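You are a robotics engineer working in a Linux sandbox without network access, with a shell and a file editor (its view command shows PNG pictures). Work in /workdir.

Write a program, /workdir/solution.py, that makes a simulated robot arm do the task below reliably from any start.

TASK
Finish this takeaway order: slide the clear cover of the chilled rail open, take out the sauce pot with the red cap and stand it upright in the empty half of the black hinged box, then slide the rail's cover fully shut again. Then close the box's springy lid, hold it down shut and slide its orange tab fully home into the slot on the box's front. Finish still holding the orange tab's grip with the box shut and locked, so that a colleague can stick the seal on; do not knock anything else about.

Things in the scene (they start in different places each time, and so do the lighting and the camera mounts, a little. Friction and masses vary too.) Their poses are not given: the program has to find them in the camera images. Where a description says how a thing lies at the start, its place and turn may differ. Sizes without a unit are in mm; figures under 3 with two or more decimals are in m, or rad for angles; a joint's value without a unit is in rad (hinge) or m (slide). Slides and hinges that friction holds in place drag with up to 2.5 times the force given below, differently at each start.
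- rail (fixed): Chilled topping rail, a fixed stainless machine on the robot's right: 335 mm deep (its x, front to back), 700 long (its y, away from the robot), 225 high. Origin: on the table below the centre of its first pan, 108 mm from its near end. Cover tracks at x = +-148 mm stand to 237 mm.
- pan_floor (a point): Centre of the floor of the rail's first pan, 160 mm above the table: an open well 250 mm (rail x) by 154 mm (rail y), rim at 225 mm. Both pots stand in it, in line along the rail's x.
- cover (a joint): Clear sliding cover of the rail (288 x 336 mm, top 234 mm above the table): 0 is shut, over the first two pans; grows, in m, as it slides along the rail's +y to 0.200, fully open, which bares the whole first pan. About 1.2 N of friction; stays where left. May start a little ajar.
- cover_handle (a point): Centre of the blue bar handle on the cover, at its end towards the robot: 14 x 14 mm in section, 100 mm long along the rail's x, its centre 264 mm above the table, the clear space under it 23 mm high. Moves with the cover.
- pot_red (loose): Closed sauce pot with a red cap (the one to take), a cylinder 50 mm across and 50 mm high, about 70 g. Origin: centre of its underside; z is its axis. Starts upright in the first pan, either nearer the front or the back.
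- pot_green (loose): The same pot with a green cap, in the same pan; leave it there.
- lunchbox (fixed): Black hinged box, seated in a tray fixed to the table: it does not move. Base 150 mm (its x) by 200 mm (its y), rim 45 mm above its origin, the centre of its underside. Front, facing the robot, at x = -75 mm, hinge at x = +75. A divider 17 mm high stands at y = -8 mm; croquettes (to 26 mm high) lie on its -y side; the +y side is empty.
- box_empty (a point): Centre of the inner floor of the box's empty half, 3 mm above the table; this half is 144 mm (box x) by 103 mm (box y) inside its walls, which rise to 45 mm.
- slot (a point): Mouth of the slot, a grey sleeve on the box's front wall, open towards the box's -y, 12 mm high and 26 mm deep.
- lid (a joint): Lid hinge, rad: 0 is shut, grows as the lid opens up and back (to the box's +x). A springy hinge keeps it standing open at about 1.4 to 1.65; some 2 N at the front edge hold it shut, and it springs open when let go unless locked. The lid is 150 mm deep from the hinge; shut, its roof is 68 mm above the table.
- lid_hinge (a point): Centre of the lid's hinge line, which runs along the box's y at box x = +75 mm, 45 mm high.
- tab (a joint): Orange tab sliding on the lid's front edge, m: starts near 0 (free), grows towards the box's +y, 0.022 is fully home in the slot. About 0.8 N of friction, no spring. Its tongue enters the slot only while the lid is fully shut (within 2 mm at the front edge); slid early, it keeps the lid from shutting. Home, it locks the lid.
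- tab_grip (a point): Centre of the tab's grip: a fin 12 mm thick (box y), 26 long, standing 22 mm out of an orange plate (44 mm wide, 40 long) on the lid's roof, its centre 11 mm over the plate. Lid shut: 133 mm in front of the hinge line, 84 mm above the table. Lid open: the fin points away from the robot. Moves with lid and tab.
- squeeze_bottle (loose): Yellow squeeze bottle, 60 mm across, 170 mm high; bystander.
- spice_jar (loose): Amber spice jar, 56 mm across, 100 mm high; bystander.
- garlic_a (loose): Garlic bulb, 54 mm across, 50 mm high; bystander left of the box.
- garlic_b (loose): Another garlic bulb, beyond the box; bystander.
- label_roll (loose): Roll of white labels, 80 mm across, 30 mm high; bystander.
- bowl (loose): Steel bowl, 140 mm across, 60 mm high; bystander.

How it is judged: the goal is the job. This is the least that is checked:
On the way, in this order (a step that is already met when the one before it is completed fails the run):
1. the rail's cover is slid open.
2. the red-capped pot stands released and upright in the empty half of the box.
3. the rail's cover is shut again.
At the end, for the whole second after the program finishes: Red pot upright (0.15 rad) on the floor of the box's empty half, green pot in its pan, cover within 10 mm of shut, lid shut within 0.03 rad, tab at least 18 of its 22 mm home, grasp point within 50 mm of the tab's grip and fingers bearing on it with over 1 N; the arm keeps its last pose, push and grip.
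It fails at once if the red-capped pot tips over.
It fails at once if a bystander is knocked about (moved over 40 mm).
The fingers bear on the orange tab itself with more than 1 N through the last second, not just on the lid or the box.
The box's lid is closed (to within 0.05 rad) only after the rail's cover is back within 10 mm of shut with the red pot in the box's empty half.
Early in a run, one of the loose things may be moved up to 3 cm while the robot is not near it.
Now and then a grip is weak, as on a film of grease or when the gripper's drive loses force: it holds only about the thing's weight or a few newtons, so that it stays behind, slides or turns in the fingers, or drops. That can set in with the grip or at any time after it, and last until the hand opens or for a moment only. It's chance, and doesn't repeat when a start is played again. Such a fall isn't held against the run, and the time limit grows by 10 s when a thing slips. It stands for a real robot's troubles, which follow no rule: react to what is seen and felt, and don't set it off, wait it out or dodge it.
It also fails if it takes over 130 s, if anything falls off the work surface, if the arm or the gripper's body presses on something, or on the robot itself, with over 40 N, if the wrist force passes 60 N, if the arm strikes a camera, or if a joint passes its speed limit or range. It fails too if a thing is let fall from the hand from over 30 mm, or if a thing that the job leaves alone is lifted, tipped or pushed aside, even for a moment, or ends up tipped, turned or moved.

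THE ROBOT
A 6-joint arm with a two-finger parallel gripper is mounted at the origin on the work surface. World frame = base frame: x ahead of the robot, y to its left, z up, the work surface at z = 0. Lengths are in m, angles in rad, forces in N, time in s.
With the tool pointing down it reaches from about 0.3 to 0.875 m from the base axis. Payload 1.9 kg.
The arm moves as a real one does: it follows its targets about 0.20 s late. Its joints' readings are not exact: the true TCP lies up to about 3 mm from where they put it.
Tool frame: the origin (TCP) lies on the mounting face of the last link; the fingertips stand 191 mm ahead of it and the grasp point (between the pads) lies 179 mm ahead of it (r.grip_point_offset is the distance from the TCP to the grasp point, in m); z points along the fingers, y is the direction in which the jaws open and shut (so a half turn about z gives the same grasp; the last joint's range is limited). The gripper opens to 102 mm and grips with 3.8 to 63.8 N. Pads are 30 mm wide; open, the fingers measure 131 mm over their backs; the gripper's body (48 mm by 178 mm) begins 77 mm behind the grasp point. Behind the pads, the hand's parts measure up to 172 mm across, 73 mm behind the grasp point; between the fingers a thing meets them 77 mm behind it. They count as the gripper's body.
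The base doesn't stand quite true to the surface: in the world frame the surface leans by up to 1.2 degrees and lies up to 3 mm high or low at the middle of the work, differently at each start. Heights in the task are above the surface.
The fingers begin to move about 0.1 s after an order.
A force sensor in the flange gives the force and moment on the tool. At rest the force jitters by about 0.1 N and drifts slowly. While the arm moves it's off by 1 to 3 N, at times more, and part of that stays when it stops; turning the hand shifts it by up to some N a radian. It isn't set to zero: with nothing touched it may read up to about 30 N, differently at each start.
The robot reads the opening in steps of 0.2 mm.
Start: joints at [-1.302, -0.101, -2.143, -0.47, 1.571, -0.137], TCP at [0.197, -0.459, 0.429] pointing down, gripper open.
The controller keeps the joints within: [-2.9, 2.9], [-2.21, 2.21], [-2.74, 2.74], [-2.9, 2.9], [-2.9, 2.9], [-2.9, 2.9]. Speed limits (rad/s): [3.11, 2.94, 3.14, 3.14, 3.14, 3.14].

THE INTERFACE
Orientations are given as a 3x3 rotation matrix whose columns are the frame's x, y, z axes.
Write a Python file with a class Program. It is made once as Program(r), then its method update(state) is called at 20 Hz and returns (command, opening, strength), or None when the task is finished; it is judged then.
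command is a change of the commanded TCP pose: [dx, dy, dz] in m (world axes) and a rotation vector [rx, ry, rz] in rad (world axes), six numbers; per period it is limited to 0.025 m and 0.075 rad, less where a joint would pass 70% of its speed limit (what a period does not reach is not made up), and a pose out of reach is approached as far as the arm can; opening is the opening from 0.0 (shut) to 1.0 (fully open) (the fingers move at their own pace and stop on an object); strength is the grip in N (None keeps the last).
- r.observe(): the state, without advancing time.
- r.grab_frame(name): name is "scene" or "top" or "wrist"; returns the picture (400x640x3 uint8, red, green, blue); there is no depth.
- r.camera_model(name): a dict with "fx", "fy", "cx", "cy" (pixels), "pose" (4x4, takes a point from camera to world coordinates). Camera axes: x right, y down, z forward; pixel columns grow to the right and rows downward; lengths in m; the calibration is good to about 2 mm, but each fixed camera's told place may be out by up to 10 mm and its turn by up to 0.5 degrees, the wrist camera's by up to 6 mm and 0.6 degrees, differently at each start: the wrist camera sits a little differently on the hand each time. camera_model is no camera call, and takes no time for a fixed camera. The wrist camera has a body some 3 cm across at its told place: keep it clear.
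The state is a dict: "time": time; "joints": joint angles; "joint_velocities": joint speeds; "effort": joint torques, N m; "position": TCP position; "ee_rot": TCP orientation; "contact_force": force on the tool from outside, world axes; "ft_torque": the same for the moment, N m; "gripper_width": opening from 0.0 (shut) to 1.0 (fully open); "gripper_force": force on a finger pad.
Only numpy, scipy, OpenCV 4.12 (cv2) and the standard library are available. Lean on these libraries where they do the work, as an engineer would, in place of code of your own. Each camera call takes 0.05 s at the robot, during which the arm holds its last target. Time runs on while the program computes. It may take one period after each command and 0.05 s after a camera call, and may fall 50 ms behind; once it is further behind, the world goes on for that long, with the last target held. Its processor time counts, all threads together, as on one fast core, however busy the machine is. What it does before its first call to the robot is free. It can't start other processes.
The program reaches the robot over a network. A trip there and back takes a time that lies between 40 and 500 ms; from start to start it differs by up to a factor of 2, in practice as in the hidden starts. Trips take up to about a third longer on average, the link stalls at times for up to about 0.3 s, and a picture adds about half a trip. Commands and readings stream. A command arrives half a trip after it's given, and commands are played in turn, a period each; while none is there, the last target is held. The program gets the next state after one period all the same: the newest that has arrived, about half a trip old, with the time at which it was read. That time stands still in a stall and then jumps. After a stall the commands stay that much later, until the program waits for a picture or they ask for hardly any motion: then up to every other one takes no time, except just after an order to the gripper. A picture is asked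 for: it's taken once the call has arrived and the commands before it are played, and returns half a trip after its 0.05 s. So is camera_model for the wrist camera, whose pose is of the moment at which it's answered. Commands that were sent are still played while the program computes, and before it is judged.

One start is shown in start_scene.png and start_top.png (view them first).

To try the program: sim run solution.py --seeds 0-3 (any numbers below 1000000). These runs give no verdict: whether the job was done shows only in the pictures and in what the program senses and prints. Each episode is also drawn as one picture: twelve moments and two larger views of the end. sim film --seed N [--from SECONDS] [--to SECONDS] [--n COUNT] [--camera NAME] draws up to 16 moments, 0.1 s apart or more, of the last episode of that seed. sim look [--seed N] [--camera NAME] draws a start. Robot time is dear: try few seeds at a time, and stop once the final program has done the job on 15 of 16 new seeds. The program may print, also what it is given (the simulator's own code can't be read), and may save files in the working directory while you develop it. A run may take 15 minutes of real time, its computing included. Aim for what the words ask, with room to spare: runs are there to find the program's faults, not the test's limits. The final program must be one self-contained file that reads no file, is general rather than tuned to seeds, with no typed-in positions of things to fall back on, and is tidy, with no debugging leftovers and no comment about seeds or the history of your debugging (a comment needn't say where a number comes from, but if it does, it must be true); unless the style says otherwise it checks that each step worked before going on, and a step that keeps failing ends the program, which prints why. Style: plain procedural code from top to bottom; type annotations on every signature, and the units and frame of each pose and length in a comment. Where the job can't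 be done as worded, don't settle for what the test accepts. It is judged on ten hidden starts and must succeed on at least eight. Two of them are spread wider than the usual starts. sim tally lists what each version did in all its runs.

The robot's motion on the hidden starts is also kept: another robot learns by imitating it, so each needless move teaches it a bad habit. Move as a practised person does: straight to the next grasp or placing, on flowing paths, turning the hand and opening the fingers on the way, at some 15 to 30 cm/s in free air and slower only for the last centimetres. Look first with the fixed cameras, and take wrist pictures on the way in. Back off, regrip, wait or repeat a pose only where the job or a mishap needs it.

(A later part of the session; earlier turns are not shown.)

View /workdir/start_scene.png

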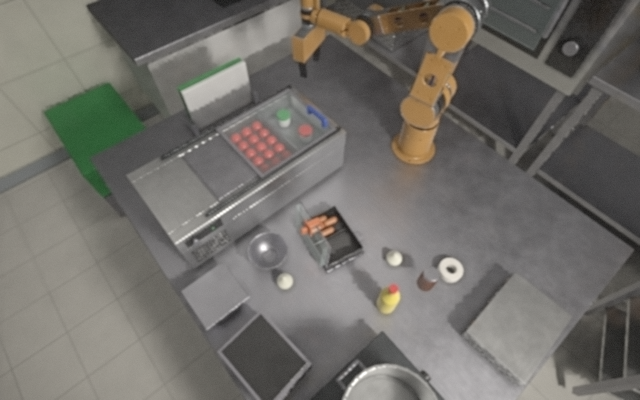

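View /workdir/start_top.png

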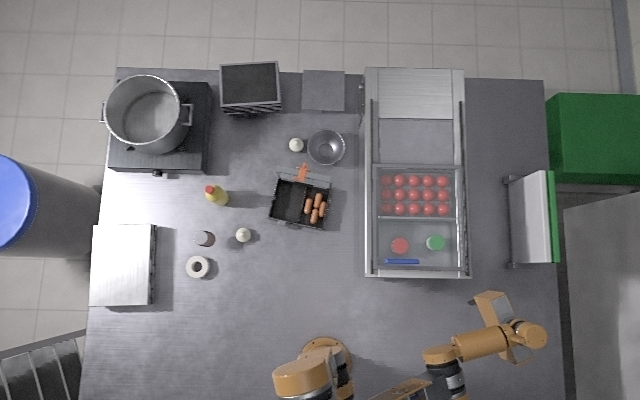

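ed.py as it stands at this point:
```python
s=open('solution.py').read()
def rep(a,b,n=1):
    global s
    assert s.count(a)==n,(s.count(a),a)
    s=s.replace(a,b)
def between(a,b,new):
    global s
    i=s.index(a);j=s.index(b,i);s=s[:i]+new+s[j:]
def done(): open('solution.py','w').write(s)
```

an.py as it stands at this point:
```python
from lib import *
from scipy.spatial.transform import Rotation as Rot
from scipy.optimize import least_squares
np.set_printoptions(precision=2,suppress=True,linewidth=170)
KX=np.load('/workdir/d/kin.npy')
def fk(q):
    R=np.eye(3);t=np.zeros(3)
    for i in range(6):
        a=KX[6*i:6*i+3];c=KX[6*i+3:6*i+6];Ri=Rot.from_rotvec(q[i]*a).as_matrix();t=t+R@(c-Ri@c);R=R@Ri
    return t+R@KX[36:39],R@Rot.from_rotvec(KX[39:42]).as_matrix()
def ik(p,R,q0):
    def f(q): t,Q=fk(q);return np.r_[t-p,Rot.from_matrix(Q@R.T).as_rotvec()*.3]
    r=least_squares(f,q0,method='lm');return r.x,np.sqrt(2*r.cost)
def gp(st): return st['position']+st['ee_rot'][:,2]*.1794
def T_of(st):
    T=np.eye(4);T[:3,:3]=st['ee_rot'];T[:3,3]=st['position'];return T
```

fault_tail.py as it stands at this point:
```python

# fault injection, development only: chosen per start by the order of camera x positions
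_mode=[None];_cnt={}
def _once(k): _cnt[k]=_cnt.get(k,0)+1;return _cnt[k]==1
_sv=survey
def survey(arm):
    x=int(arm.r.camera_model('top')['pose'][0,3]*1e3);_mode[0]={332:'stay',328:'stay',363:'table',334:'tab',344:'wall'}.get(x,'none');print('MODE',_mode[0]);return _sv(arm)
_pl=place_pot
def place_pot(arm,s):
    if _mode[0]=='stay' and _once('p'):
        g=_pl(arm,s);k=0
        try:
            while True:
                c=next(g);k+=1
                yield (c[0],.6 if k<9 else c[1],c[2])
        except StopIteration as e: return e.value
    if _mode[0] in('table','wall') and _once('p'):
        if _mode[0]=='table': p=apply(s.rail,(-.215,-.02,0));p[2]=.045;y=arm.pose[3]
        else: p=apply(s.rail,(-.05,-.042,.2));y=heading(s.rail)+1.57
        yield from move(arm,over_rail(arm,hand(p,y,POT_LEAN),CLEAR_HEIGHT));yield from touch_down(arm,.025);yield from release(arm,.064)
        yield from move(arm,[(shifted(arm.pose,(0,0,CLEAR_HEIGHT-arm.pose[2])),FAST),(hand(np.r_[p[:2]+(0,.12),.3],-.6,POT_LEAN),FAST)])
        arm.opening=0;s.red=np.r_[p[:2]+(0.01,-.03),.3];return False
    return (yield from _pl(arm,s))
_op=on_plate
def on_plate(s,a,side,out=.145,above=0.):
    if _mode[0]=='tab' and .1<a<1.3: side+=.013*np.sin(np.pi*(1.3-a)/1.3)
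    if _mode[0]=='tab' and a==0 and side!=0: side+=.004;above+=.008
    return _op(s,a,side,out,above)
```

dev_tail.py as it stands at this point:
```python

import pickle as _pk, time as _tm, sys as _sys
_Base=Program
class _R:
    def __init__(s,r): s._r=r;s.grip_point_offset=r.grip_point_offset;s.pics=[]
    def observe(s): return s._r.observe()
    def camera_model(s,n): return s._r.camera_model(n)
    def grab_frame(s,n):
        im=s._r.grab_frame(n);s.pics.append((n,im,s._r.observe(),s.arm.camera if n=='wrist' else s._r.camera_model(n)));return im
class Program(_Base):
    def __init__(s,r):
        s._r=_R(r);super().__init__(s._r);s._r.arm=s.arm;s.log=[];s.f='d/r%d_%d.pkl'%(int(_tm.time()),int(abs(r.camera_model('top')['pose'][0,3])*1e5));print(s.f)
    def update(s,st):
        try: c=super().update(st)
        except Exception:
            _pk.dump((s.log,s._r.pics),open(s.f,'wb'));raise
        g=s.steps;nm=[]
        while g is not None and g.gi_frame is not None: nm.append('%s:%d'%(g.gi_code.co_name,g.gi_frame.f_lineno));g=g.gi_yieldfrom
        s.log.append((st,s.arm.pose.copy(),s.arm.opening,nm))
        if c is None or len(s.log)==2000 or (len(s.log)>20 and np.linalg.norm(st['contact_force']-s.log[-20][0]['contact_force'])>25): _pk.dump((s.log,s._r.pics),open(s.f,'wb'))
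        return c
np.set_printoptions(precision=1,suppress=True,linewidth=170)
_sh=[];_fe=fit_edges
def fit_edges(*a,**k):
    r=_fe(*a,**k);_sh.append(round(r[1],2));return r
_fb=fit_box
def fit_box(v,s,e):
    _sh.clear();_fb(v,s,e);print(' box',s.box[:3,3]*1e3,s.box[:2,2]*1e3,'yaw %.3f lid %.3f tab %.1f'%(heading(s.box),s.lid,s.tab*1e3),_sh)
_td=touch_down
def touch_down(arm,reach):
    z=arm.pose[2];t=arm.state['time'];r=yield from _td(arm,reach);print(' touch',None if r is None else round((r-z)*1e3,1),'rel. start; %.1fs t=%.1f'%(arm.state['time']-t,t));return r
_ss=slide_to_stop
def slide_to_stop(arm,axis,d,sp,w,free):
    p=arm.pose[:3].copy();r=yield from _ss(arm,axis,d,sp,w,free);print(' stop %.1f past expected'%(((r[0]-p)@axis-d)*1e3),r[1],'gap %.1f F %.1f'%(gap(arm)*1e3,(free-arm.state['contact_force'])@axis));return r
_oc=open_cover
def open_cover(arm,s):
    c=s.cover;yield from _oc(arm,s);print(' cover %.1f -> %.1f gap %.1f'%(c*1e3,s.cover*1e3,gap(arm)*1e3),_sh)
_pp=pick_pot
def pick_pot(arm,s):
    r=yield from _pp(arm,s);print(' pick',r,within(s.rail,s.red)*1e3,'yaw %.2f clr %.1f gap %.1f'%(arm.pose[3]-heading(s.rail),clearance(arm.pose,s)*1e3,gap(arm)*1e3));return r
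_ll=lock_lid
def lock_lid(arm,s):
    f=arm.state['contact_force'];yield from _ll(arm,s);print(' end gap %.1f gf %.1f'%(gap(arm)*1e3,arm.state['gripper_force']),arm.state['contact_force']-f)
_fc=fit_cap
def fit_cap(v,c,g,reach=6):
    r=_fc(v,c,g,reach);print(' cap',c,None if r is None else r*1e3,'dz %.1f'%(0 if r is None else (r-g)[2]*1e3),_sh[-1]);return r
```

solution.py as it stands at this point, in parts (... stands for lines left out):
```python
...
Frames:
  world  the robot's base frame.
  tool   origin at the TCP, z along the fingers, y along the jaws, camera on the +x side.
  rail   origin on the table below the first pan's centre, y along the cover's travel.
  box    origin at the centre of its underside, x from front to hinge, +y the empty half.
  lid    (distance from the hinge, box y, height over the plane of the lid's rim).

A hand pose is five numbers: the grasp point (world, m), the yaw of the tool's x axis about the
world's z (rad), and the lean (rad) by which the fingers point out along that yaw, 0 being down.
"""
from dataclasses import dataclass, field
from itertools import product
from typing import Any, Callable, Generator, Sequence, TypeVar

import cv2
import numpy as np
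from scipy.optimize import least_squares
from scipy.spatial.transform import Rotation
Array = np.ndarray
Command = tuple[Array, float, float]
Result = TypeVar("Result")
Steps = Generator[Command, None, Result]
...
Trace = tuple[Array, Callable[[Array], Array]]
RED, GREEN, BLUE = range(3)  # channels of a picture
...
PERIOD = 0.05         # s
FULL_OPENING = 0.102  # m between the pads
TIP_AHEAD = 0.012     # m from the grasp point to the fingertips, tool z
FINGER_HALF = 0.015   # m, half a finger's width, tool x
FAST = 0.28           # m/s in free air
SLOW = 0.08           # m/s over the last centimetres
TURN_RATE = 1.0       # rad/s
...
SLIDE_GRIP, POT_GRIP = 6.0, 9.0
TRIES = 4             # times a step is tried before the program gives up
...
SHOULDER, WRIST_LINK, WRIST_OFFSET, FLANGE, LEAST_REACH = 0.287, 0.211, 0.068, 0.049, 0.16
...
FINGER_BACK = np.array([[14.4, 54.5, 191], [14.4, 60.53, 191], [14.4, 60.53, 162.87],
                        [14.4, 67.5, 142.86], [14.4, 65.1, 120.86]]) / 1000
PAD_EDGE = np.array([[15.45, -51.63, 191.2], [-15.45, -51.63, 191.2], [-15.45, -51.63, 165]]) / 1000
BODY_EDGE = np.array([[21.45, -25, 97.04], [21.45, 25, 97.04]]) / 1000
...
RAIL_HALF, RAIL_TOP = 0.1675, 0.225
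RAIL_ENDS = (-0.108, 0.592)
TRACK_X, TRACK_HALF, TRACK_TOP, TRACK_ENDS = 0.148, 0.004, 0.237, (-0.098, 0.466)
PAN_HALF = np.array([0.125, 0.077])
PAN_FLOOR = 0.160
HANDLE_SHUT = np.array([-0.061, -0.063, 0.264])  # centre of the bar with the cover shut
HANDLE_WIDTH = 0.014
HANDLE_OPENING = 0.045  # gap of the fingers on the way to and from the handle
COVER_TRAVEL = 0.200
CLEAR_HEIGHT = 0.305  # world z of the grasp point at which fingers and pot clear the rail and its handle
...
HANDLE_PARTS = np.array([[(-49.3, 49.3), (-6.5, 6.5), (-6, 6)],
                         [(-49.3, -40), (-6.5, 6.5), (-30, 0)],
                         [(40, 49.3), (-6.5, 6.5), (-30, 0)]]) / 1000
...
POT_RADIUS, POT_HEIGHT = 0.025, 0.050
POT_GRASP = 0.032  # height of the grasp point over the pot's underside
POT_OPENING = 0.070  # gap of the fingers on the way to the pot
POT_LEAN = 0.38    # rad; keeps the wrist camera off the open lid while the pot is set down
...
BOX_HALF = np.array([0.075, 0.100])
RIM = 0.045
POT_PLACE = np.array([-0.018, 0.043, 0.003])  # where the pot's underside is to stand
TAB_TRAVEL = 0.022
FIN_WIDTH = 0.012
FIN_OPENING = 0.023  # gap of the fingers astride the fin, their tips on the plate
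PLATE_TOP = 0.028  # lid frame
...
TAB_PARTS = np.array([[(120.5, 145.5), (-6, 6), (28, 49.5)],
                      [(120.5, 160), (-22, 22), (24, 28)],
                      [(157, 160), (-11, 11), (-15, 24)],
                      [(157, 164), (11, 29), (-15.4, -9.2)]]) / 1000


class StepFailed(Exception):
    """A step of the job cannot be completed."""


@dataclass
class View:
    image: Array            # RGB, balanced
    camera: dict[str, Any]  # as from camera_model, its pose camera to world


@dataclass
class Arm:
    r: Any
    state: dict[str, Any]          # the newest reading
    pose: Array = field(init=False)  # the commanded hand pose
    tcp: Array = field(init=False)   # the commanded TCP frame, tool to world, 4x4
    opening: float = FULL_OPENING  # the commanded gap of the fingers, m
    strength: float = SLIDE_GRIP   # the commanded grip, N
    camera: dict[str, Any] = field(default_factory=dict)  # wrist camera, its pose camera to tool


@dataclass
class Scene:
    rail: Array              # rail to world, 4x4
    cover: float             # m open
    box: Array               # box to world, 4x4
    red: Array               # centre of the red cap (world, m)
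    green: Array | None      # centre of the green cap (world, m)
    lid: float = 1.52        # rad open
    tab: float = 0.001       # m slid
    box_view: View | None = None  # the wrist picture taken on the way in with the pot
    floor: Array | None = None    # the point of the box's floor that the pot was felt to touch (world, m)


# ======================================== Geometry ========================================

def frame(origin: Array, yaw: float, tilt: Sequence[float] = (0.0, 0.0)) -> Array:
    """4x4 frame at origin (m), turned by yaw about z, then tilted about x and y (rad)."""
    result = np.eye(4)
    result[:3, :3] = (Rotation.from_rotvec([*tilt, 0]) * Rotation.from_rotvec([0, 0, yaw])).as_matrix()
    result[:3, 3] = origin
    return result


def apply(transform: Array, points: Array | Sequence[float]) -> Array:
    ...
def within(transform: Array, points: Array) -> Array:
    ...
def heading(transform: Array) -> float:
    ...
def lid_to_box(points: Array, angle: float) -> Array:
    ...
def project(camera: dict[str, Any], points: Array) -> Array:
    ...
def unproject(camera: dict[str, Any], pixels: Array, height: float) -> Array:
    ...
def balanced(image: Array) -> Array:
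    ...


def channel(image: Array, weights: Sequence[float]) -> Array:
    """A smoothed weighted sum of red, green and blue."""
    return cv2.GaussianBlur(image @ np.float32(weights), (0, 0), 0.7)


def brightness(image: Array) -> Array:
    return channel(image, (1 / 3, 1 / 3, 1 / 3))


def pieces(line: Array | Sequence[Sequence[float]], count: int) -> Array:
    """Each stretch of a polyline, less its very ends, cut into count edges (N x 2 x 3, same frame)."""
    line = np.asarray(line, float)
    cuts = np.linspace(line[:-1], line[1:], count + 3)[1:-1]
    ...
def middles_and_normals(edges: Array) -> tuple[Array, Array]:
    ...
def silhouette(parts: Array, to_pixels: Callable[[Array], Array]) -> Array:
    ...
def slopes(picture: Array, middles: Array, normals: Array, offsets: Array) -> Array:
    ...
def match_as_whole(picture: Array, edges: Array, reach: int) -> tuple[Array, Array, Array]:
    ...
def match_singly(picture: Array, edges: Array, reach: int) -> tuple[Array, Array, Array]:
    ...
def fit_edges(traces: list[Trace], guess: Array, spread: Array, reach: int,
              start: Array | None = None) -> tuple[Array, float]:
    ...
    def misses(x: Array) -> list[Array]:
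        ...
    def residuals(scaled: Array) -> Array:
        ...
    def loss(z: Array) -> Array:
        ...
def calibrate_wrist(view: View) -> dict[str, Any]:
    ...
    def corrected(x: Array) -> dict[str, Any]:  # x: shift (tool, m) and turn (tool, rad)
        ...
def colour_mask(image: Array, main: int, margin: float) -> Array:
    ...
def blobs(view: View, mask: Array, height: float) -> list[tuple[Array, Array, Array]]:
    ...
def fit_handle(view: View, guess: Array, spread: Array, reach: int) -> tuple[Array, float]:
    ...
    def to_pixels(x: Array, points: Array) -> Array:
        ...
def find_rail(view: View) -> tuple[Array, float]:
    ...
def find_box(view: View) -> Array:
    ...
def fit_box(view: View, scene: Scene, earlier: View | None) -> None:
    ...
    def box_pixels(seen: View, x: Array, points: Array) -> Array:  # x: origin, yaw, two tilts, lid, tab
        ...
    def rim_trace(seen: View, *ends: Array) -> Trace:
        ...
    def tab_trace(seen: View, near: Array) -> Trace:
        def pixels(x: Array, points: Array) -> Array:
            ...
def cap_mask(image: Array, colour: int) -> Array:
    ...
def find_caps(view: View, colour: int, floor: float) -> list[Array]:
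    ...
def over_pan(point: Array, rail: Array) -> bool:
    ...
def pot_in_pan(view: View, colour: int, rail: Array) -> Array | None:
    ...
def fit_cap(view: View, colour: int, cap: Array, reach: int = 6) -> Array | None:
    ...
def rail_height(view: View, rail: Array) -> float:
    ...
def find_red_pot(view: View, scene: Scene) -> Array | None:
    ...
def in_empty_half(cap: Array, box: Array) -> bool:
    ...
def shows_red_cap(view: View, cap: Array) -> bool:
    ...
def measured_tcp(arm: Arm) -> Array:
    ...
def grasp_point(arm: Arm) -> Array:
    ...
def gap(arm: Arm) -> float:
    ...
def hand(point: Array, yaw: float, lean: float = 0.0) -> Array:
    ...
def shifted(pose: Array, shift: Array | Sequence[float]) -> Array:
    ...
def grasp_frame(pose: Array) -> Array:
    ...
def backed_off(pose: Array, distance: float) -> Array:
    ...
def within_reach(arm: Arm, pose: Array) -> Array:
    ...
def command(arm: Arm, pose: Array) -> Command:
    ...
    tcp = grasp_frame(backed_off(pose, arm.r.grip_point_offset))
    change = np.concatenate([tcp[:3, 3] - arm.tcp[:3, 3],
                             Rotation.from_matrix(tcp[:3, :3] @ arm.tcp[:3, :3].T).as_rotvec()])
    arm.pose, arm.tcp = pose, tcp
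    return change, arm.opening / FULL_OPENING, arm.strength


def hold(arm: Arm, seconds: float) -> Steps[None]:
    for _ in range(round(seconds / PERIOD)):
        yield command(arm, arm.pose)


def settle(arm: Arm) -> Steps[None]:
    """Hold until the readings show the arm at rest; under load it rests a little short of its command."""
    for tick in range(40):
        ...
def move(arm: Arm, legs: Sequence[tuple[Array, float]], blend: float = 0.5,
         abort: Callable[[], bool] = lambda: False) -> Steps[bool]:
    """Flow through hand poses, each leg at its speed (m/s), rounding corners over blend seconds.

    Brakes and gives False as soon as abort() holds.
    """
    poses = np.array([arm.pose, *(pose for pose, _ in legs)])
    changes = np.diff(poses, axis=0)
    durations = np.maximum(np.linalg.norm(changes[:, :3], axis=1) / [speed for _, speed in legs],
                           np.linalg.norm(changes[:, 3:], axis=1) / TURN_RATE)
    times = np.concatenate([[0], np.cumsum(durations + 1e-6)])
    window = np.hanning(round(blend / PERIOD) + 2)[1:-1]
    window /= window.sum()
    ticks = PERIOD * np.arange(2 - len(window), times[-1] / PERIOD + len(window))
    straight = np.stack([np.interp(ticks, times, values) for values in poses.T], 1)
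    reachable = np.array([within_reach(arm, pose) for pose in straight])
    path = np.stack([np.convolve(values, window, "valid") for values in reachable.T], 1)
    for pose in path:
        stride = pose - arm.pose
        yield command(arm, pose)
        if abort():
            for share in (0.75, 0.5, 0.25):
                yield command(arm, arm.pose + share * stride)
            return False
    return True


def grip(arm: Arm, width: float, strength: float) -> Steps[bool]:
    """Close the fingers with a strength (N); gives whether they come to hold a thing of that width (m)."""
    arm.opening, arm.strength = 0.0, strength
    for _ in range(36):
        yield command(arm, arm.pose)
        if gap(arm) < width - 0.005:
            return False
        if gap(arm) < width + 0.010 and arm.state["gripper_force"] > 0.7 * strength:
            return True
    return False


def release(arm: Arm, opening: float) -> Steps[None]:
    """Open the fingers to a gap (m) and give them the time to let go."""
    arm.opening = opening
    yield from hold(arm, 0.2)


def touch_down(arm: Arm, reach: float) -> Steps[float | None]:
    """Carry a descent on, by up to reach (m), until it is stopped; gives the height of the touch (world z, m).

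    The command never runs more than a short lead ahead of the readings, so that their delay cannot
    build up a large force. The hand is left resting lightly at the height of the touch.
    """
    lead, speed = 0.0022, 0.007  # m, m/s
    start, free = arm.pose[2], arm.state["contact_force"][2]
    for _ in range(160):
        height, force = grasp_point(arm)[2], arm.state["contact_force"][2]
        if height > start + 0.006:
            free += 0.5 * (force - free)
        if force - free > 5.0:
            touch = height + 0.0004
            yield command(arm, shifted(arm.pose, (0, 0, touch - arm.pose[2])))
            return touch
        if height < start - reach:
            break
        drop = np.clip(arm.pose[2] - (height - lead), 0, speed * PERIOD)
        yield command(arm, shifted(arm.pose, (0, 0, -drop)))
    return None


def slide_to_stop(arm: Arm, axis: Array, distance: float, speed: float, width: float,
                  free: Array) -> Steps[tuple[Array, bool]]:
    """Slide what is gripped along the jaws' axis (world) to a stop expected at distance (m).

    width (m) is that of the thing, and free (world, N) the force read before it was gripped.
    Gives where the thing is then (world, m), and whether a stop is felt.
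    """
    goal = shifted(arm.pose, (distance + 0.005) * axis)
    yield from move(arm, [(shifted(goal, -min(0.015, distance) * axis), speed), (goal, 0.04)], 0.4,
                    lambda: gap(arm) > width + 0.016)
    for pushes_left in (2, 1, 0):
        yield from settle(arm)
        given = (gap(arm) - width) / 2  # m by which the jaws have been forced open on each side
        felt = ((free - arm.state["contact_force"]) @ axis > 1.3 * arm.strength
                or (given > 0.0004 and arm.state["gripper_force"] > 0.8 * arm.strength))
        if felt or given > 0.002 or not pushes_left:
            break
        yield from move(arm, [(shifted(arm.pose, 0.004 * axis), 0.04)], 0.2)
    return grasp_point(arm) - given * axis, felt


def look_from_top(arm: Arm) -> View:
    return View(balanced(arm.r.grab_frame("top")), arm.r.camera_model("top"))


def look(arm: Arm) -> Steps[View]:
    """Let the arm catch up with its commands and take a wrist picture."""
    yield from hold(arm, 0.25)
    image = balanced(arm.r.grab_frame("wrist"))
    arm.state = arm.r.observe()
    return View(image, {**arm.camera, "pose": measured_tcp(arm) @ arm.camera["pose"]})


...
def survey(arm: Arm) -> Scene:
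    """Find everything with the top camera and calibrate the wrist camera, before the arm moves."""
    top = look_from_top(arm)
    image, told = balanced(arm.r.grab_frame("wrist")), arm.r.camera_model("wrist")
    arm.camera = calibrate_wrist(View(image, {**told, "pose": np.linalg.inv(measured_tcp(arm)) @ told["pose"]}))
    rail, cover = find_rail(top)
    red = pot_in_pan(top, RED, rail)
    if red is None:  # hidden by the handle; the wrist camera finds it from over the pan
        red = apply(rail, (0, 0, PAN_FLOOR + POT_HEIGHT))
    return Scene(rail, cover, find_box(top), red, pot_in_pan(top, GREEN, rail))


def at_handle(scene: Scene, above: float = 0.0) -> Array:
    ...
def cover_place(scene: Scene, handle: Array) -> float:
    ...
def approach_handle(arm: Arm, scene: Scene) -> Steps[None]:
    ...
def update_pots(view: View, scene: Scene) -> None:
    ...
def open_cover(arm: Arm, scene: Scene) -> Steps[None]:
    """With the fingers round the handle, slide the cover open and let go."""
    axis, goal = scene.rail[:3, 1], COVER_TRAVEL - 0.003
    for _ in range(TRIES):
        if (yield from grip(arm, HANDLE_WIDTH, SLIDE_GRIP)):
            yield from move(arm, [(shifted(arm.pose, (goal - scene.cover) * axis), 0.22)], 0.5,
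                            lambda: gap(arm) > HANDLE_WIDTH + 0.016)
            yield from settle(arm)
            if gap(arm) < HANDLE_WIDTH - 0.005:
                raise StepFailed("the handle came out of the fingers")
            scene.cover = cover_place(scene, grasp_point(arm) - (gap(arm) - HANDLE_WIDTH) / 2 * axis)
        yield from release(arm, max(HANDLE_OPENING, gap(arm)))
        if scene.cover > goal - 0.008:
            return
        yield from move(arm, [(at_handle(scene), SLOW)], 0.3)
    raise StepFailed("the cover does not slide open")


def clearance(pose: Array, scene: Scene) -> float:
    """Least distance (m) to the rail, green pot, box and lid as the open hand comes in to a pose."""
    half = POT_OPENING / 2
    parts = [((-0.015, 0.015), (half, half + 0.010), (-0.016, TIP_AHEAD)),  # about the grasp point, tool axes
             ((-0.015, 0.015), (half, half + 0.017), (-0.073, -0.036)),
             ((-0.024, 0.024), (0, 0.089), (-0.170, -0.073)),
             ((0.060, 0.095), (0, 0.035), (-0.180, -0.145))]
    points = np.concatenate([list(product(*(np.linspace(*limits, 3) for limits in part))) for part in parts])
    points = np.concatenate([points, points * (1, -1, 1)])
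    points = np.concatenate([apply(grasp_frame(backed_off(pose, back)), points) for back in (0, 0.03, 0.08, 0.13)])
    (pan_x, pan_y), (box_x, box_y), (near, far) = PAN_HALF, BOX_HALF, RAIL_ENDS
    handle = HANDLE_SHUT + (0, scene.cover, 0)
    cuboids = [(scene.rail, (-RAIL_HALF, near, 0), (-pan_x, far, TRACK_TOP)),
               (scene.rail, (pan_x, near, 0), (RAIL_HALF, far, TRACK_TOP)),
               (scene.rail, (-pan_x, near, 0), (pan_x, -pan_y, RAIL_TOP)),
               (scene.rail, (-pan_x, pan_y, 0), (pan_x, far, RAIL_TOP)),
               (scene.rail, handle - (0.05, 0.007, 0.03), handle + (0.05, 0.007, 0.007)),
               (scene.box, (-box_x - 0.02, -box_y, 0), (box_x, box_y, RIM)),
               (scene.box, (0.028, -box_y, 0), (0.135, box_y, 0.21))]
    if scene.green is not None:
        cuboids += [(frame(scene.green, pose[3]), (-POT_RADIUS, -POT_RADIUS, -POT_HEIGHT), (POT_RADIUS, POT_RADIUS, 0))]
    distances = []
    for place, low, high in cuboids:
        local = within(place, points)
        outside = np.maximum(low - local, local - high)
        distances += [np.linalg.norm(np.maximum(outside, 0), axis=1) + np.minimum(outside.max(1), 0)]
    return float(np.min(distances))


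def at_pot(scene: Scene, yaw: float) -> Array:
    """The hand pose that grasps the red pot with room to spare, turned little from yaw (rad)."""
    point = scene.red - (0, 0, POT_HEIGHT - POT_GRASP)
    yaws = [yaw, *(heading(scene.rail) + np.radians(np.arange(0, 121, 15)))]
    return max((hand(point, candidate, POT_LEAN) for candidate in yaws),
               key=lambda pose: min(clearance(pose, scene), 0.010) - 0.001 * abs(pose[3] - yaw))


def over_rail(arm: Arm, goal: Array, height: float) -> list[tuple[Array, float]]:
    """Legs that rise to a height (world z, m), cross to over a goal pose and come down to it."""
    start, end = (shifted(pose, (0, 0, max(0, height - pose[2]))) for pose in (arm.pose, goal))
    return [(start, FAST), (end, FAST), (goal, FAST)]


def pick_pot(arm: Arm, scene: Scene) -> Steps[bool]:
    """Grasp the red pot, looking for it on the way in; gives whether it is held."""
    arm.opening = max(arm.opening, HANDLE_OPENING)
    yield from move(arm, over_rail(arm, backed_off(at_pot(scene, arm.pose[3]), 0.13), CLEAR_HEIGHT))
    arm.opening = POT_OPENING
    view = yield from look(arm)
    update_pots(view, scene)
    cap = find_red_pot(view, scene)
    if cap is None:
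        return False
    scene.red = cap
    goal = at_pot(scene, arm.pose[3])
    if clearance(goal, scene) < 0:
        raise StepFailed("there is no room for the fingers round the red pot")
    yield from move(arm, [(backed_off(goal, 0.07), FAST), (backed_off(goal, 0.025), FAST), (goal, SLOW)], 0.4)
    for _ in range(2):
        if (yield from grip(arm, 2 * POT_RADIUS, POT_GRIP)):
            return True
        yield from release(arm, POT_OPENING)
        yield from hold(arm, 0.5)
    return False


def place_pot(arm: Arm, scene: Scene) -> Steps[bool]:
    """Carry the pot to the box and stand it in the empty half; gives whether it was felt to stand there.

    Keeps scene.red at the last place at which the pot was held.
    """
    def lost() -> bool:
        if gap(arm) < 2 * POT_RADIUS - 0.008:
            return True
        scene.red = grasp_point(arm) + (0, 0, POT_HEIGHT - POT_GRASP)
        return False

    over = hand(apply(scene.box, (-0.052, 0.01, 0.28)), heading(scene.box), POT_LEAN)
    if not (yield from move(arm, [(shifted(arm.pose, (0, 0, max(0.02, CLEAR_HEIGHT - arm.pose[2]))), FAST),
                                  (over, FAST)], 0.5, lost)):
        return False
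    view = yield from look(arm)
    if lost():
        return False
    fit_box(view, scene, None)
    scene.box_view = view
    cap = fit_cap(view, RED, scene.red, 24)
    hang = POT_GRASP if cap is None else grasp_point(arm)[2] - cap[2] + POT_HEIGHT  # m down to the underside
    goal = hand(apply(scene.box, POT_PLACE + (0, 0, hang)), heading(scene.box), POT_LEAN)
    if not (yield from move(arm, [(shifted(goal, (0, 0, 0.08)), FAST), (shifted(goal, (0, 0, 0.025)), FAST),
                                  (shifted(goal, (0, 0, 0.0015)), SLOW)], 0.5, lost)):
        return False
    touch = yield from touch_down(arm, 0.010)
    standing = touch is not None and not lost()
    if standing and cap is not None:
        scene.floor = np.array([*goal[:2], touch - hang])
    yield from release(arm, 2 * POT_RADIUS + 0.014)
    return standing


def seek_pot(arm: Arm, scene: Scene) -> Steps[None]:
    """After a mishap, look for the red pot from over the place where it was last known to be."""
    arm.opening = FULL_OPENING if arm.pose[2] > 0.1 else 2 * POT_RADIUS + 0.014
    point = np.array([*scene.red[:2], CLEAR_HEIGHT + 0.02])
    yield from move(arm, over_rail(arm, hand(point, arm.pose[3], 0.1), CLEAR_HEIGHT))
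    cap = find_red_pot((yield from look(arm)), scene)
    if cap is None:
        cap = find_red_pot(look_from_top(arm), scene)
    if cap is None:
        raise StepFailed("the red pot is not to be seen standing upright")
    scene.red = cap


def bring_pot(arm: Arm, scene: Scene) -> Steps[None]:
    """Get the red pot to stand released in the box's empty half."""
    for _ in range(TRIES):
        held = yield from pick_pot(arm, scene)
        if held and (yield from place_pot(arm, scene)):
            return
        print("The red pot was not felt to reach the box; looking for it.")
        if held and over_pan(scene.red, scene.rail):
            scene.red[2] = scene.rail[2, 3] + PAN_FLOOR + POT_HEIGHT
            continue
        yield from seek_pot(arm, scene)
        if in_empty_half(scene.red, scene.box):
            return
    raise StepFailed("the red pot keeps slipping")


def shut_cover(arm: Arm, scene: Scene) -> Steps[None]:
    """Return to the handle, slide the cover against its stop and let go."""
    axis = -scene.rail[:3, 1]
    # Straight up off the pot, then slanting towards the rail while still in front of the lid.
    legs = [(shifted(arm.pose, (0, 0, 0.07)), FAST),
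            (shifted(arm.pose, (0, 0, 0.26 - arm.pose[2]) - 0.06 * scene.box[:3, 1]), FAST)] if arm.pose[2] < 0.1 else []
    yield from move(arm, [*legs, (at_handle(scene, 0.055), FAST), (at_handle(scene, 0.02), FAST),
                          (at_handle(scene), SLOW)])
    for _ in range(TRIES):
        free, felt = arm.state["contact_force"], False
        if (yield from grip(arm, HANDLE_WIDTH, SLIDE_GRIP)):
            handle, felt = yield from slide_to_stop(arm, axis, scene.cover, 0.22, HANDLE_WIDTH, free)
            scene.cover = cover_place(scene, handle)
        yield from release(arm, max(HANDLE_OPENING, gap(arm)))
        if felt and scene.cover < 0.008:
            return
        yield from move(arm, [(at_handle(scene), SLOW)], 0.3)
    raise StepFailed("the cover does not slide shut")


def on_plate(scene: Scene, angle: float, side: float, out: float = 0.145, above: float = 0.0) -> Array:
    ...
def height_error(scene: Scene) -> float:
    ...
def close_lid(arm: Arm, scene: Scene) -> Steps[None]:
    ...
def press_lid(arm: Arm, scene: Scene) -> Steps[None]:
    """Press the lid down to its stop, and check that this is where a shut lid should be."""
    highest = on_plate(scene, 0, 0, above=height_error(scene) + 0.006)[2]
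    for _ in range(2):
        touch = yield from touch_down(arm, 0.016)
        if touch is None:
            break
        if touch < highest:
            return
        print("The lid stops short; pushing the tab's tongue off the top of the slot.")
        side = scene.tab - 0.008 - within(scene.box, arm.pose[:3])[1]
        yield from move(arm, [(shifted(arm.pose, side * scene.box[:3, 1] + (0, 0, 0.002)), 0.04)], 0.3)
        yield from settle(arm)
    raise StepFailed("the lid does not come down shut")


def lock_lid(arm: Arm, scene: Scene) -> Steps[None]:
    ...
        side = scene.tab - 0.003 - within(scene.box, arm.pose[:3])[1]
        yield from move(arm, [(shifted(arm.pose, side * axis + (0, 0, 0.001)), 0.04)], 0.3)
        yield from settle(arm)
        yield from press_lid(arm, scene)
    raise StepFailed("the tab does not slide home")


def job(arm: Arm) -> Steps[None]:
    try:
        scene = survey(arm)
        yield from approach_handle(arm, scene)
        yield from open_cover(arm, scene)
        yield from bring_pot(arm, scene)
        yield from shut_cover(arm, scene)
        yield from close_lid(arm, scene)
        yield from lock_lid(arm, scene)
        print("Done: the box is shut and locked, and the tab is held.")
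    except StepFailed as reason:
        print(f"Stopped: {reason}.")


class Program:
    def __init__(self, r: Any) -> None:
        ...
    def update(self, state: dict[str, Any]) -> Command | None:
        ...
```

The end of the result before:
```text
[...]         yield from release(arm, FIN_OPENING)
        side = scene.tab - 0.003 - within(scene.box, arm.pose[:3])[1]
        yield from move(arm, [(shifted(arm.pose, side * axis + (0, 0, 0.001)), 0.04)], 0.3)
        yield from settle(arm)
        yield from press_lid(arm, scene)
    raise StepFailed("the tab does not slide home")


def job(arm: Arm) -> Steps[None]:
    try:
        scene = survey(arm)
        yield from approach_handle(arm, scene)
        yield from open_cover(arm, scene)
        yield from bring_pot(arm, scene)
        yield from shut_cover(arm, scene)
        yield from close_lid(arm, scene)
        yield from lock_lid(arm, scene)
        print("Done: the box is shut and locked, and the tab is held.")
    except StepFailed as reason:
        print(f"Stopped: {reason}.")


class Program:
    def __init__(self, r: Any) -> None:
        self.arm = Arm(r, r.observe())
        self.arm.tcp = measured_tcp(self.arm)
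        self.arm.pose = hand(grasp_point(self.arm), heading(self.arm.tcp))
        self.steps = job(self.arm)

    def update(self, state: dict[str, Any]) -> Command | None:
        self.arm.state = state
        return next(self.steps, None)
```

```bash
cd /workdir; python3 - <<'E'
from ed import *
rep('''    arm.opening, arm.strength = 0.0, strength
''','''    for _ in range(24):  # after a release, the readings must first show the fingers open
        if gap(arm) > arm.opening - 0.004:
            break
        yield command(arm, arm.pose)
    arm.opening, arm.strength = 0.0, strength
''')
rep("        yield from hold(arm, 0.5)\n    return False","    return False")
rep('''    arm.state = arm.r.observe()
    return View''','''    arm.state = arm.r.observe()
    if abs(arm.state["joint_velocities"]).max() > 0.03:  # the reading is older than the picture
        yield from settle(arm)
    return View''')
between("    arm.opening = max(arm.opening, HANDLE_OPENING)\n    yield from move(arm, over_rail","    goal = at_pot(scene, arm.pose[3])",'''    arm.opening = POT_OPENING
    expected = scene.red
    yield from move(arm, over_rail(arm, backed_off(at_pot(scene, arm.pose[3]), 0.13)))
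    view = yield from look(arm)
    update_pots(view, scene)
    cap = find_red_pot(view, scene)
    if cap is None:
        return False
    scene.red = cap
    if np.linalg.norm(cap - expected) > 0.04 and not (over_pan(cap, scene.rail) and over_pan(expected, scene.rail)):
        return False  # the straight way there may not be free
''')
between("def over_rail(","    return [(start, FAST)",'''def over_rail(arm: Arm, goal: Array) -> list[tuple[Array, float]]:
    """Legs that rise clear of the rail, cross to over a goal pose and come down to it."""
    start, end = (shifted(pose, (0, 0, max(0, CLEAR_HEIGHT - pose[2]))) for pose in (arm.pose, goal))
''')
between("    arm.opening = FULL_OPENING if arm.pose[2]","    cap = find_red_pot((yield",'''    yield from move(arm, over_rail(arm, hand(np.append(scene.red[:2], CLEAR_HEIGHT + 0.02), arm.pose[3], 0.1)))
    arm.opening = FULL_OPENING
''')
rep('''    cap = fit_cap(view, RED, scene.red, 24)
''','''    fits = (fit_cap(view, RED, scene.red - (0, 0, slid), 24) for slid in (0.002, 0.011, 0.020))
    cap = next((fit for fit in fits if fit is not None), None)
''')
between("    # Straight up off the pot","    for _ in range(TRIES):\n        free, felt",'''    legs = [(at_handle(scene, 0.055), FAST), (at_handle(scene, 0.02), FAST), (at_handle(scene), SLOW)]
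    if arm.pose[2] < 0.1:  # straight up off the pot, then slanting towards the rail in front of the lid
        legs = [(shifted(arm.pose, (0, 0, 0.07)), FAST),
                (shifted(arm.pose, (0, 0, 0.26 - arm.pose[2]) - 0.06 * scene.box[:3, 1]), FAST), *legs]
    yield from move(arm, legs)
''')
rep('''        cuboids += [(frame(scene.green, pose[3]), (-POT_RADIUS, -POT_RADIUS, -POT_HEIGHT), (POT_RADIUS, POT_RADIUS, 0))]
''','''        cuboids += [(frame(scene.green, pose[3]), (-POT_RADIUS, -POT_RADIUS, -POT_HEIGHT),
                     (POT_RADIUS, POT_RADIUS, 0))]
''')
rep('''    parts = [((-0.015, 0.015), (half, half + 0.010), (-0.016, TIP_AHEAD)),  # about the grasp point, tool axes
''','''    # Pad, finger, body and camera as ranges along the tool's axes from the grasp point (m).
    parts = [((-0.015, 0.015), (half, half + 0.010), (-0.016, TIP_AHEAD)),
''')
rep("    cuboids = [(scene.rail, (-RAIL_HALF","    # Obstacles as a frame and two corners in it (m): the pan's surround, the handle, the box, its lid.\n    cuboids = [(scene.rail, (-RAIL_HALF")
rep('''def hold(arm: Arm, seconds: float) -> Steps[None]:
''','''def hold(arm: Arm, seconds: float) -> Steps[None]:
    """Keep the commanded pose."""
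''')
rep('''def brightness(image: Array) -> Array:
''','''def brightness(image: Array) -> Array:
    """A smoothed grey picture."""
''')
rep('''def look_from_top(arm: Arm) -> View:
''','''def look_from_top(arm: Arm) -> View:
    """Take a picture with the fixed camera over the table."""
''')
rep('''def job(arm: Arm) -> Steps[None]:
''','''def job(arm: Arm) -> Steps[None]:
    """The whole task; a step that cannot be completed ends it with the reason."""
''')
rep('''A hand pose is five numbers''','''Plain numbers that shift a point or a pose are in m, in the frame that it is given in.
A hand pose is five numbers''')
between("@dataclass\nclass Arm","\n\n\n# ======================================== Geo",'''@dataclass
class Arm:
    r: Any
    state: dict[str, Any]             # the newest reading
    pose: Array = field(init=False)   # the commanded hand pose
    tcp: Array = field(init=False)    # the commanded TCP frame, tool to world, 4x4
    opening: float = FULL_OPENING     # the commanded gap of the fingers, m
    strength: float = SLIDE_GRIP      # the commanded grip, N
    camera: dict[str, Any] = field(default_factory=dict)  # wrist camera, its pose camera to tool


@dataclass
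class Scene:
    rail: Array                   # rail to world, 4x4
    cover: float                  # m open
    box: Array                    # box to world, 4x4
    red: Array                    # centre of the red cap (world, m)
    green: Array | None           # centre of the green cap (world, m)
    lid: float = 1.52             # rad open; the middle of its range until it is seen
    tab: float = 0.0              # m slid
    box_view: View | None = None  # the wrist picture taken on the way in with the pot
    floor: Array | None = None    # the point of the box's floor that the pot was felt to touch (world, m)''')
rep('''    red = pot_in_pan(top, RED, rail)
    if red is None:  # hidden by the handle; the wrist camera finds it from over the pan
''','''    red = pot_in_pan(top, RED, rail)
    if red is None:  # hidden by the handle: aim the wrist camera's look for it at the middle of the pan
''')
done()
s=open('fault_tail.py').read()
s=s.replace(",POT_LEAN),CLEAR_HEIGHT))",",POT_LEAN)))").replace("{332:'stay',328:'stay',363:'table',334:'tab',344:'wall'}","{328:'weak',363:'slid',334:'table'}")
s+='''
_cm=command;_w={}
def command(arm,pose):
    c=_cm(arm,pose)
    if _mode[0]=='weak' and arm.opening==0 and arm.strength==SLIDE_GRIP:
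        # pretend the drive gives way during the first slide of each kind
        v=np.linalg.norm(c[0][:3]);k=('tab' if pose[2]<.15 else 'open' if c[0][0]>0 else 'shut')
        if v>(.0015 if k=='tab' else .008) and k not in _w: _w[k]=1;_w['on']=k
        if _w.get('on'): return c[0],(.33 if _w['on']=='tab' else .7),c[2]
    else: _w['on']=None
    return c
_pp2=pick_pot
def pick_pot(arm,s):
    global POT_GRASP
    if _mode[0]=='slid': POT_GRASP=.047
    r=yield from _pp2(arm,s);POT_GRASP=.032;return r
'''
open('fault_tail.py','w').write(s)
E
awk 'length>120{print FILENAME": "FNR}' solution.py; cat solution.py dev_tail.py fault_tail.py > fault.py; sim run fault.py --seeds 3-5 2>&1 | cut -c1-200 | grep -v -e 'printed:' -e drawn| sed 's/(forces smoothed.*limit)//'
```

```text
seed 3: ran (62.74 s, 0.78 s of it while the program computed)
  peaks : {'wrist_N': 22.93, 'joint_speed': 0.44}
    d/r1799219815_32888.pkl
    MODE weak
     cap 0 [ 454.  -472.4  205.5] dz -13.4 1.0
     cap 1 [ 460.2 -349.   204.2] dz -14.7 1.0
     cover 17.6 -> 196.5 gap 14.3 [1.0, 1.0, 1.0, 0.92, 1.0, 1.0, 0.88]
     cap 0 [ 453.1 -473.5  203.3] dz -1.5 1.0
     pick True [ 58.1 -11.8 208.5] yaw -0.00 clr 13.2 gap 49.9
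     box [493.4 254.9  -4.3] [ 0.9 -2.7] yaw -0.124 lid 1.544 tab 1.3 [0.96, 0.97, 0.95, 0.93]
     cap 0 [435.2 260.8 295.8] dz -1.5 1.0
     touch None rel. start; 6.8s t=21.8
    The red pot was not felt to reach the box; looking for it.
     cap 0 None dz 0.0 0.29
     cap 0 [479.9 299.3  52.7] dz 7.0 1.0
     stop -50.5 past expected False gap 71.5 F 2.0
     stop 2.6 past expected True gap 15.1 F 11.0
     box [491.  255.6  -2.8] [-2.2 -5.6] yaw -0.120 lid 1.558 tab 1.3 [0.73, 0.92, 0.6, 0.63]
     touch -6.7 rel. start; 5.1s t=47.5
     stop -6.2 past expected False gap 33.7 F 1.0
    The tab was not felt to be home and held; trying again.
     touch -1.1 rel. start; 1.6s t=56.3
     stop 1.3 past expected True gap 12.3 F 19.2
     end gap 12.3 gf 12.0 [  8.8 -10.2  -4.5]
    Done: the box is shut and locked, and the tab is held.
seed 4: ran (39.12 s, 0.79 s of it while the program computed)
  peaks : {'wrist_N': 24.39, 'joint_speed': 0.47}
    d/r1799219815_36302.pkl
    MODE slid
     cap 0 [ 467.8 -236.2  213.8] dz 12.6 0.62
     cap 1 [ 470.6 -350.1  217.2] dz 15.9 0.81
     cover 28.0 -> 195.9 gap 14.0 [1.0, 1.0, 1.0, 0.83, 0.62, 0.81, 0.85]
     cap 0 [ 466.1 -236.2  217.4] dz 2.0 1.0
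     pick True [-54.  -12.7 212. ] yaw 0.00 clr 17.1 gap 49.7
     box [487.1 183.2   3.3] [ 2.2 -1.1] yaw 0.284 lid 1.498 tab 1.5 [0.95, 0.86, 0.77, 0.73]
     cap 0 [418.5 168.2 279.6] dz -17.3 0.92
     touch -1.1 rel. start; 2.4s t=16.5
     stop -0.4 past expected True gap 18.6 F 12.0
     box [483.8 181.8   2.3] [ 2.9 -1.9] yaw 0.284 lid 1.523 tab 1.3 [0.79, 0.81, 0.74, 0.76]
     touch -2.4 rel. start; 2.4s t=31.7
     stop 1.4 past expected True gap 12.3 F 15.5
     end gap 12.1 gf 8.6 [ 13.   -4.2 -11.9]
    Done: the box is shut and locked, and the tab is held.
seed 5: ran (58.13 s, 0.89 s of it while the program computed)
  peaks : {'wrist_N': 32.6, 'joint_speed': 0.4}
    d/r1799219815_33480.pkl
    MODE table
     cap 0 [ 498.2 -303.9  204.1] dz 8.6 0.9
     cap 1 [ 509.1 -416.4  202.9] dz 7.4 1.0
     cover 15.8 -> 197.5 gap 14.0 [1.0, 1.0, 1.0, 0.74, 0.9, 1.0, 0.92]
     cap 0 [ 496.6 -303.4  202.9] dz -0.5 0.98
     pick True [-66.3  -4.6 209.5] yaw -0.00 clr 16.3 gap 49.9
     touch -16.3 rel. start; 7.2s t=14.8
    The red pot was not felt to reach the box; looking for it.
     cap 0 [ 487.7 -156.6   47.5] dz -2.5 1.0
     cap 0 [ 488.1 -155.1   44.9] dz -5.1 1.0
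     pick True [-214.1  -18.7   51.4] yaw -0.00 clr 12.2 gap 49.7
     box [478.5 228.4  -1.3] [-0.7 -5.1] yaw -0.053 lid 1.557 tab -0.7 [0.89, 0.88, 0.85, 0.86]
     cap 0 [420.6 238.5 297.6] dz 1.1 0.92
     touch 3.0 rel. start; 0.5s t=37.1
     stop 0.2 past expected True gap 20.1 F 12.7
     box [475.4 228.1   1.2] [-4.8 -7.1] yaw -0.060 lid 1.572 tab -1.3 [0.63, 0.92, 0.48, 0.47]
     touch -2.5 rel. start; 2.1s t=50.9
     stop 1.1 past expected True gap 12.3 F 23.0
     end gap 12.3 gf 18.8 [ -0.4 -13.9   3.6]
    Done: the box is shut and locked, and the tab is held.
3 run
```

```bash
cd /workdir; python3 -c "
from an import *
log,pics=pickle.load(open('d/r1799219815_32888.pkl','rb'))
L=[l for l in log if 'touch_down' in ''.join(l[3])]
for st,p,o,nm in L[:250:6]: print('%.2f'%st['time'],p[2].round(4)*1e3,(gp(st)-p[:3])*1e3,st['contact_force'],'gap %.1f gf %.1f'%(st['gripper_width']*102,st['gripper_force']))
print([round(l[0]['gripper_force'],1) for l in log if 'place_pot' in ''.join(l[3])][::6])
for f in sorted(glob.glob('d/r17992*'))[-14:]:
  log,pics=pickle.load(open(f,'rb'));print(f[-9:],[((T_of(p[2])[:3,3]+p[2]['ee_rot'][:,2]*.1794)[2]*1e3-min(log,key=lambda l:abs(l[0]['time']-p[2]['time']+.75))[1][2]*1e3).round(1) for p in pics[2:]])
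"
```

```text
21.81 35.8 [-1.51 -1.32 43.98] [ 0.9   0.32 -1.22] gap 49.9 gf 9.0
22.12 35.8 [-0.93 -0.79  7.21] [ 0.4  -0.46 -1.52] gap 49.9 gf 9.0
22.38 35.8 [ 0.43 -0.09  2.29] [ 0.08  0.75 -0.54] gap 49.9 gf 9.0
22.69 35.0 [ 0.48 -0.1   2.2 ] [ 0.28  0.47 -0.35] gap 49.9 gf 9.0
23.00 34.5 [ 0.35 -0.19  2.2 ] [ 0.6   0.54 -0.64] gap 49.9 gf 9.0
23.30 34.0 [ 0.33 -0.21  2.2 ] [ 1.28  0.74 -0.84] gap 49.9 gf 9.0
23.59 33.4 [ 0.38 -0.18  2.2 ] [ 0.48  0.58 -0.01] gap 49.9 gf 9.0
23.92 33.099999999999994 [ 0.43 -0.19  2.2 ] [0.33 0.51 0.97] gap 49.9 gf 9.0
24.21 32.2 [ 0.36 -0.22  2.2 ] [0.49 0.84 0.9 ] gap 49.9 gf 9.0
24.51 31.9 [ 0.36 -0.23  2.2 ] [0.45 0.7  1.1 ] gap 49.9 gf 9.0
24.81 31.0 [ 0.33 -0.24  2.2 ] [0.31 0.85 0.62] gap 49.9 gf 9.0
25.11 30.700000000000003 [ 0.34 -0.23  2.2 ] [0.34 1.12 0.79] gap 49.9 gf 9.0
25.40 30.0 [ 0.33 -0.23  2.2 ] [0.29 0.89 0.78] gap 49.9 gf 9.0
25.68 29.5 [ 0.31 -0.23  2.2 ] [0.29 0.55 0.71] gap 49.9 gf 9.0
25.98 28.9 [ 0.32 -0.22  2.2 ] [0.6  0.54 0.41] gap 49.9 gf 9.0
26.29 28.2 [ 0.31 -0.22  2.2 ] [0.27 1.03 0.59] gap 49.9 gf 9.0
26.57 27.799999999999997 [ 0.33 -0.22  2.2 ] [0.37 0.68 0.66] gap 49.9 gf 9.0
26.92 26.9 [ 0.3  -0.21  2.2 ] [0.61 0.43 0.74] gap 49.9 gf 9.0
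27.22 26.599999999999998 [ 0.32 -0.21  2.2 ] [0.62 0.05 0.62] gap 49.9 gf 9.0
27.47 25.9 [ 0.31 -0.2   2.2 ] [0.28 0.5  0.39] gap 49.9 gf 9.0
27.79 25.4 [ 0.32 -0.21  2.2 ] [0.1  0.13 0.57] gap 49.9 gf 9.0
28.11 24.6 [ 0.31 -0.21  2.2 ] [0.23 0.09 0.68] gap 49.9 gf 9.0
28.41 24.1 [ 0.32 -0.21  2.2 ] [0.25 0.39 0.64] gap 49.9 gf 9.0
47.52 88.6 [39.94 -3.9  66.86] [0.56 2.26 1.86] gap 22.9 gf 0.7
47.82 88.6 [10.86 -0.9  22.95] [1.77 1.29 1.23] gap 22.9 gf 0.7
48.14 88.6 [ 1.55 -0.37  2.81] [1.75 0.41 1.74] gap 22.9 gf 0.7
48.44 87.9 [ 0.84 -0.2   2.2 ] [2.38 0.67 1.85] gap 22.9 gf 0.7
48.73 87.3 [ 0.47 -0.2   2.2 ] [1.47 1.11 2.12] gap 22.9 gf 0.7
48.98 86.8 [ 0.38 -0.21  2.2 ] [1.96 0.97 2.36] gap 22.9 gf 0.7
49.33 85.8 [ 0.2  -0.18  2.2 ] [1.21 0.78 2.24] gap 22.9 gf 0.8
49.62 85.4 [ 0.16 -0.16  2.2 ] [0.1  0.97 2.38] gap 22.9 gf 0.9
49.93 84.3 [ 0.03 -0.14  2.2 ] [-1.49  1.09  2.81] gap 22.9 gf 1.1
50.24 84.0 [ 0.18 -0.09  2.2 ] [-1.8   0.71  3.04] gap 22.9 gf 1.1
50.52 83.4 [ 0.35 -0.1   2.2 ] [-1.61  0.73  2.44] gap 22.9 gf 1.1
50.84 82.60000000000001 [ 0.27 -0.13  2.2 ] [-1.74  1.28  2.58] gap 22.9 gf 1.1
51.05 82.3 [ 0.28 -0.13  2.2 ] [-1.73  1.3   2.8 ] gap 22.9 gf 1.1
51.43 81.19999999999999 [ 0.27 -0.14  2.2 ] [-2.41  1.51  2.9 ] gap 22.9 gf 1.3
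51.69 80.9 [ 0.29 -0.15  2.2 ] [-2.75  1.14  2.86] gap 22.9 gf 1.4
52.02 80.0 [ 0.27 -0.17  2.2 ] [-2.77  1.24  3.02] gap 22.9 gf 1.3
52.32 79.60000000000001 [ 0.3  -0.17  2.2 ] [-2.73  1.17  3.39] gap 22.9 gf 1.5
56.33 82.3 [0.26 0.11 1.36] [-0.73  1.69  1.86] gap 23.1 gf 1.1
56.64 81.4 [ 0.25 -0.14  2.21] [-0.61  1.98  1.84] gap 23.1 gf 1.0
[9.0, 9.0, 9.0, 9.0, 9.0, 8.9, 8.9, 8.9, 8.9, 9.0, 9.0, 9.0, 9.0, 9.0, 9.0, 9.0, 9.0, 9.0, 9.0, 9.0, 9.0, 9.0, 9.0, 9.0, 9.0, 9.0, 9.0, 9.0, 9.0, 9.0, 9.0, 9.0, 9.0, 9.0, 9.0, 9.0, 9.0, 9.0, 9.0, 9.0, 9.0, 9.0]
33480.pkl [np.float64(0.6), np.float64(0.4), np.float64(0.4), np.float64(0.7)]
34482.pkl [np.float64(1.0), np.float64(0.6), np.float64(1.1), np.float64(1.2), np.float64(1.6)]
36302.pkl [np.float64(1.0), np.float64(0.6), np.float64(0.9), np.float64(2.2), np.float64(1.1), np.float64(1.2)]
29864.pkl [np.float64(0.5), np.float64(0.1), np.float64(0.3), np.float64(0.6)]
34057.pkl [np.float64(1.4), np.float64(0.5), np.float64(1.1), np.float64(1.4)]
34692.pkl [np.float64(0.8), np.float64(0.9), np.float64(1.2), np.float64(1.4)]
36727.pkl [np.float64(0.4), np.float64(-0.2), np.float64(0.4), np.float64(1.2)]
32815.pkl [np.float64(0.5), np.float64(-0.2), np.float64(0.6), np.float64(0.7)]
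31765.pkl [np.float64(1.1), np.float64(0.5), np.float64(1.1), np.float64(1.2)]
37153.pkl [np.float64(0.8), np.float64(0.5), np.float64(0.8), np.float64(1.2)]
34568.pkl [np.float64(0.6), np.float64(1.0), np.float64(0.5), np.float64(0.9)]
32888.pkl [np.float64(1.0), np.float64(1.6), np.float64(1.2), np.float64(0.7), np.float64(1.3)]
33480.pkl [np.float64(0.5), np.float64(0.3), np.float64(0.4), np.float64(1.3), np.float64(0.5), np.float64(0.6)]
36302.pkl [np.float64(1.1), np.float64(0.5), np.float64(1.0), np.float64(1.2)]
```

```bash
cd /workdir; python3 - <<'E'
from ed import *
between("def touch_down(","def slide_to_stop",'''def touch_down(arm: Arm, reach: float, lead: float) -> Steps[float | None]:
    """Carry a descent on, by up to reach (m), until it is stopped; gives the height of the touch (world z, m).

    The command only crawls once it is lead (m) ahead of the readings, so that their delay cannot
    build up a large force. The hand is left resting lightly at the height of the touch.
    """
    crawl, speed = 0.002, 0.007  # m/s
    start, free = arm.pose[2], arm.state["contact_force"][2]
    for _ in range(240):
        height, force = grasp_point(arm)[2], arm.state["contact_force"][2]
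        if height > start + 0.006:
            free += 0.5 * (force - free)
        if force - free > 5.0:
            touch = height + 0.0004
            yield command(arm, shifted(arm.pose, (0, 0, touch - arm.pose[2])))
            return touch
        if height < start - reach:
            break
        ahead = height - arm.pose[2]
        drop = np.clip(lead - ahead, crawl * PERIOD, speed * PERIOD) if ahead < lead + 0.002 else 0.0
        yield command(arm, shifted(arm.pose, (0, 0, -drop)))
    return None


''')
rep("    touch = yield from touch_down(arm, 0.010)\n","    touch = yield from touch_down(arm, 0.007, 0.0035)  # the pot slides in the pads before the force grows large\n")
rep("touch_down(arm, 0.016)","touch_down(arm, 0.016, 0.0022)")
done()
s=open('dev_tail.py').read().replace("touch_down(arm,reach)","touch_down(arm,reach,lead=.003)").replace("_td(arm,reach)","_td(arm,reach,lead)");open('dev_tail.py','w').write(s)
E
python3 -m pyflakes solution.py 2>&1 | head; awk 'length>120{print FNR}' solution.py; sim run solution.py --seeds 100-107 | grep -v -e printed: -e drawn | sed 's/(forces smoothed.*limit)//'
```

```text
seed 100: ran (36.22 s, 0.71 s of it while the program computed)
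  peaks : {'wrist_N': 20.76, 'joint_speed': 0.33}
    Done: the box is shut and locked, and the tab is held.
seed 101: ran (40.8 s, 0.67 s of it while the program computed)
  peaks : {'wrist_N': 19.47, 'joint_speed': 0.3}
    Done: the box is shut and locked, and the tab is held.
seed 102: ran (39.67 s, 0.71 s of it while the program computed)
  peaks : {'wrist_N': 20.99, 'joint_speed': 0.37}
    Done: the box is shut and locked, and the tab is held.
seed 103: ran (38.59 s, 0.75 s of it while the program computed)
  peaks : {'wrist_N': 23.03, 'joint_speed': 0.47}
    The red pot was not felt to reach the box; looking for it.
    Done: the box is shut and locked, and the tab is held.
seed 104: ran (42.76 s, 0.82 s of it while the program computed)
  peaks : {'wrist_N': 23.77, 'joint_speed': 0.43}
    The red pot was not felt to reach the box; looking for it.
    Done: the box is shut and locked, and the tab is held.
seed 105: ran (35.6 s, 0.73 s of it while the program computed)
  peaks : {'wrist_N': 33.57, 'joint_speed': 0.39}
    Done: the box is shut and locked, and the tab is held.
seed 106: ran (37.85 s, 0.7 s of it while the program computed)
  peaks : {'wrist_N': 25.42, 'joint_speed': 0.41}
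    Done: the box is shut and locked, and the tab is held.
seed 107: ran (36.52 s, 0.72 s of it while the program computed)
  peaks : {'wrist_N': 22.24, 'joint_speed': 0.32}
    Done: the box is shut and locked, and the tab is held.
8 run
```

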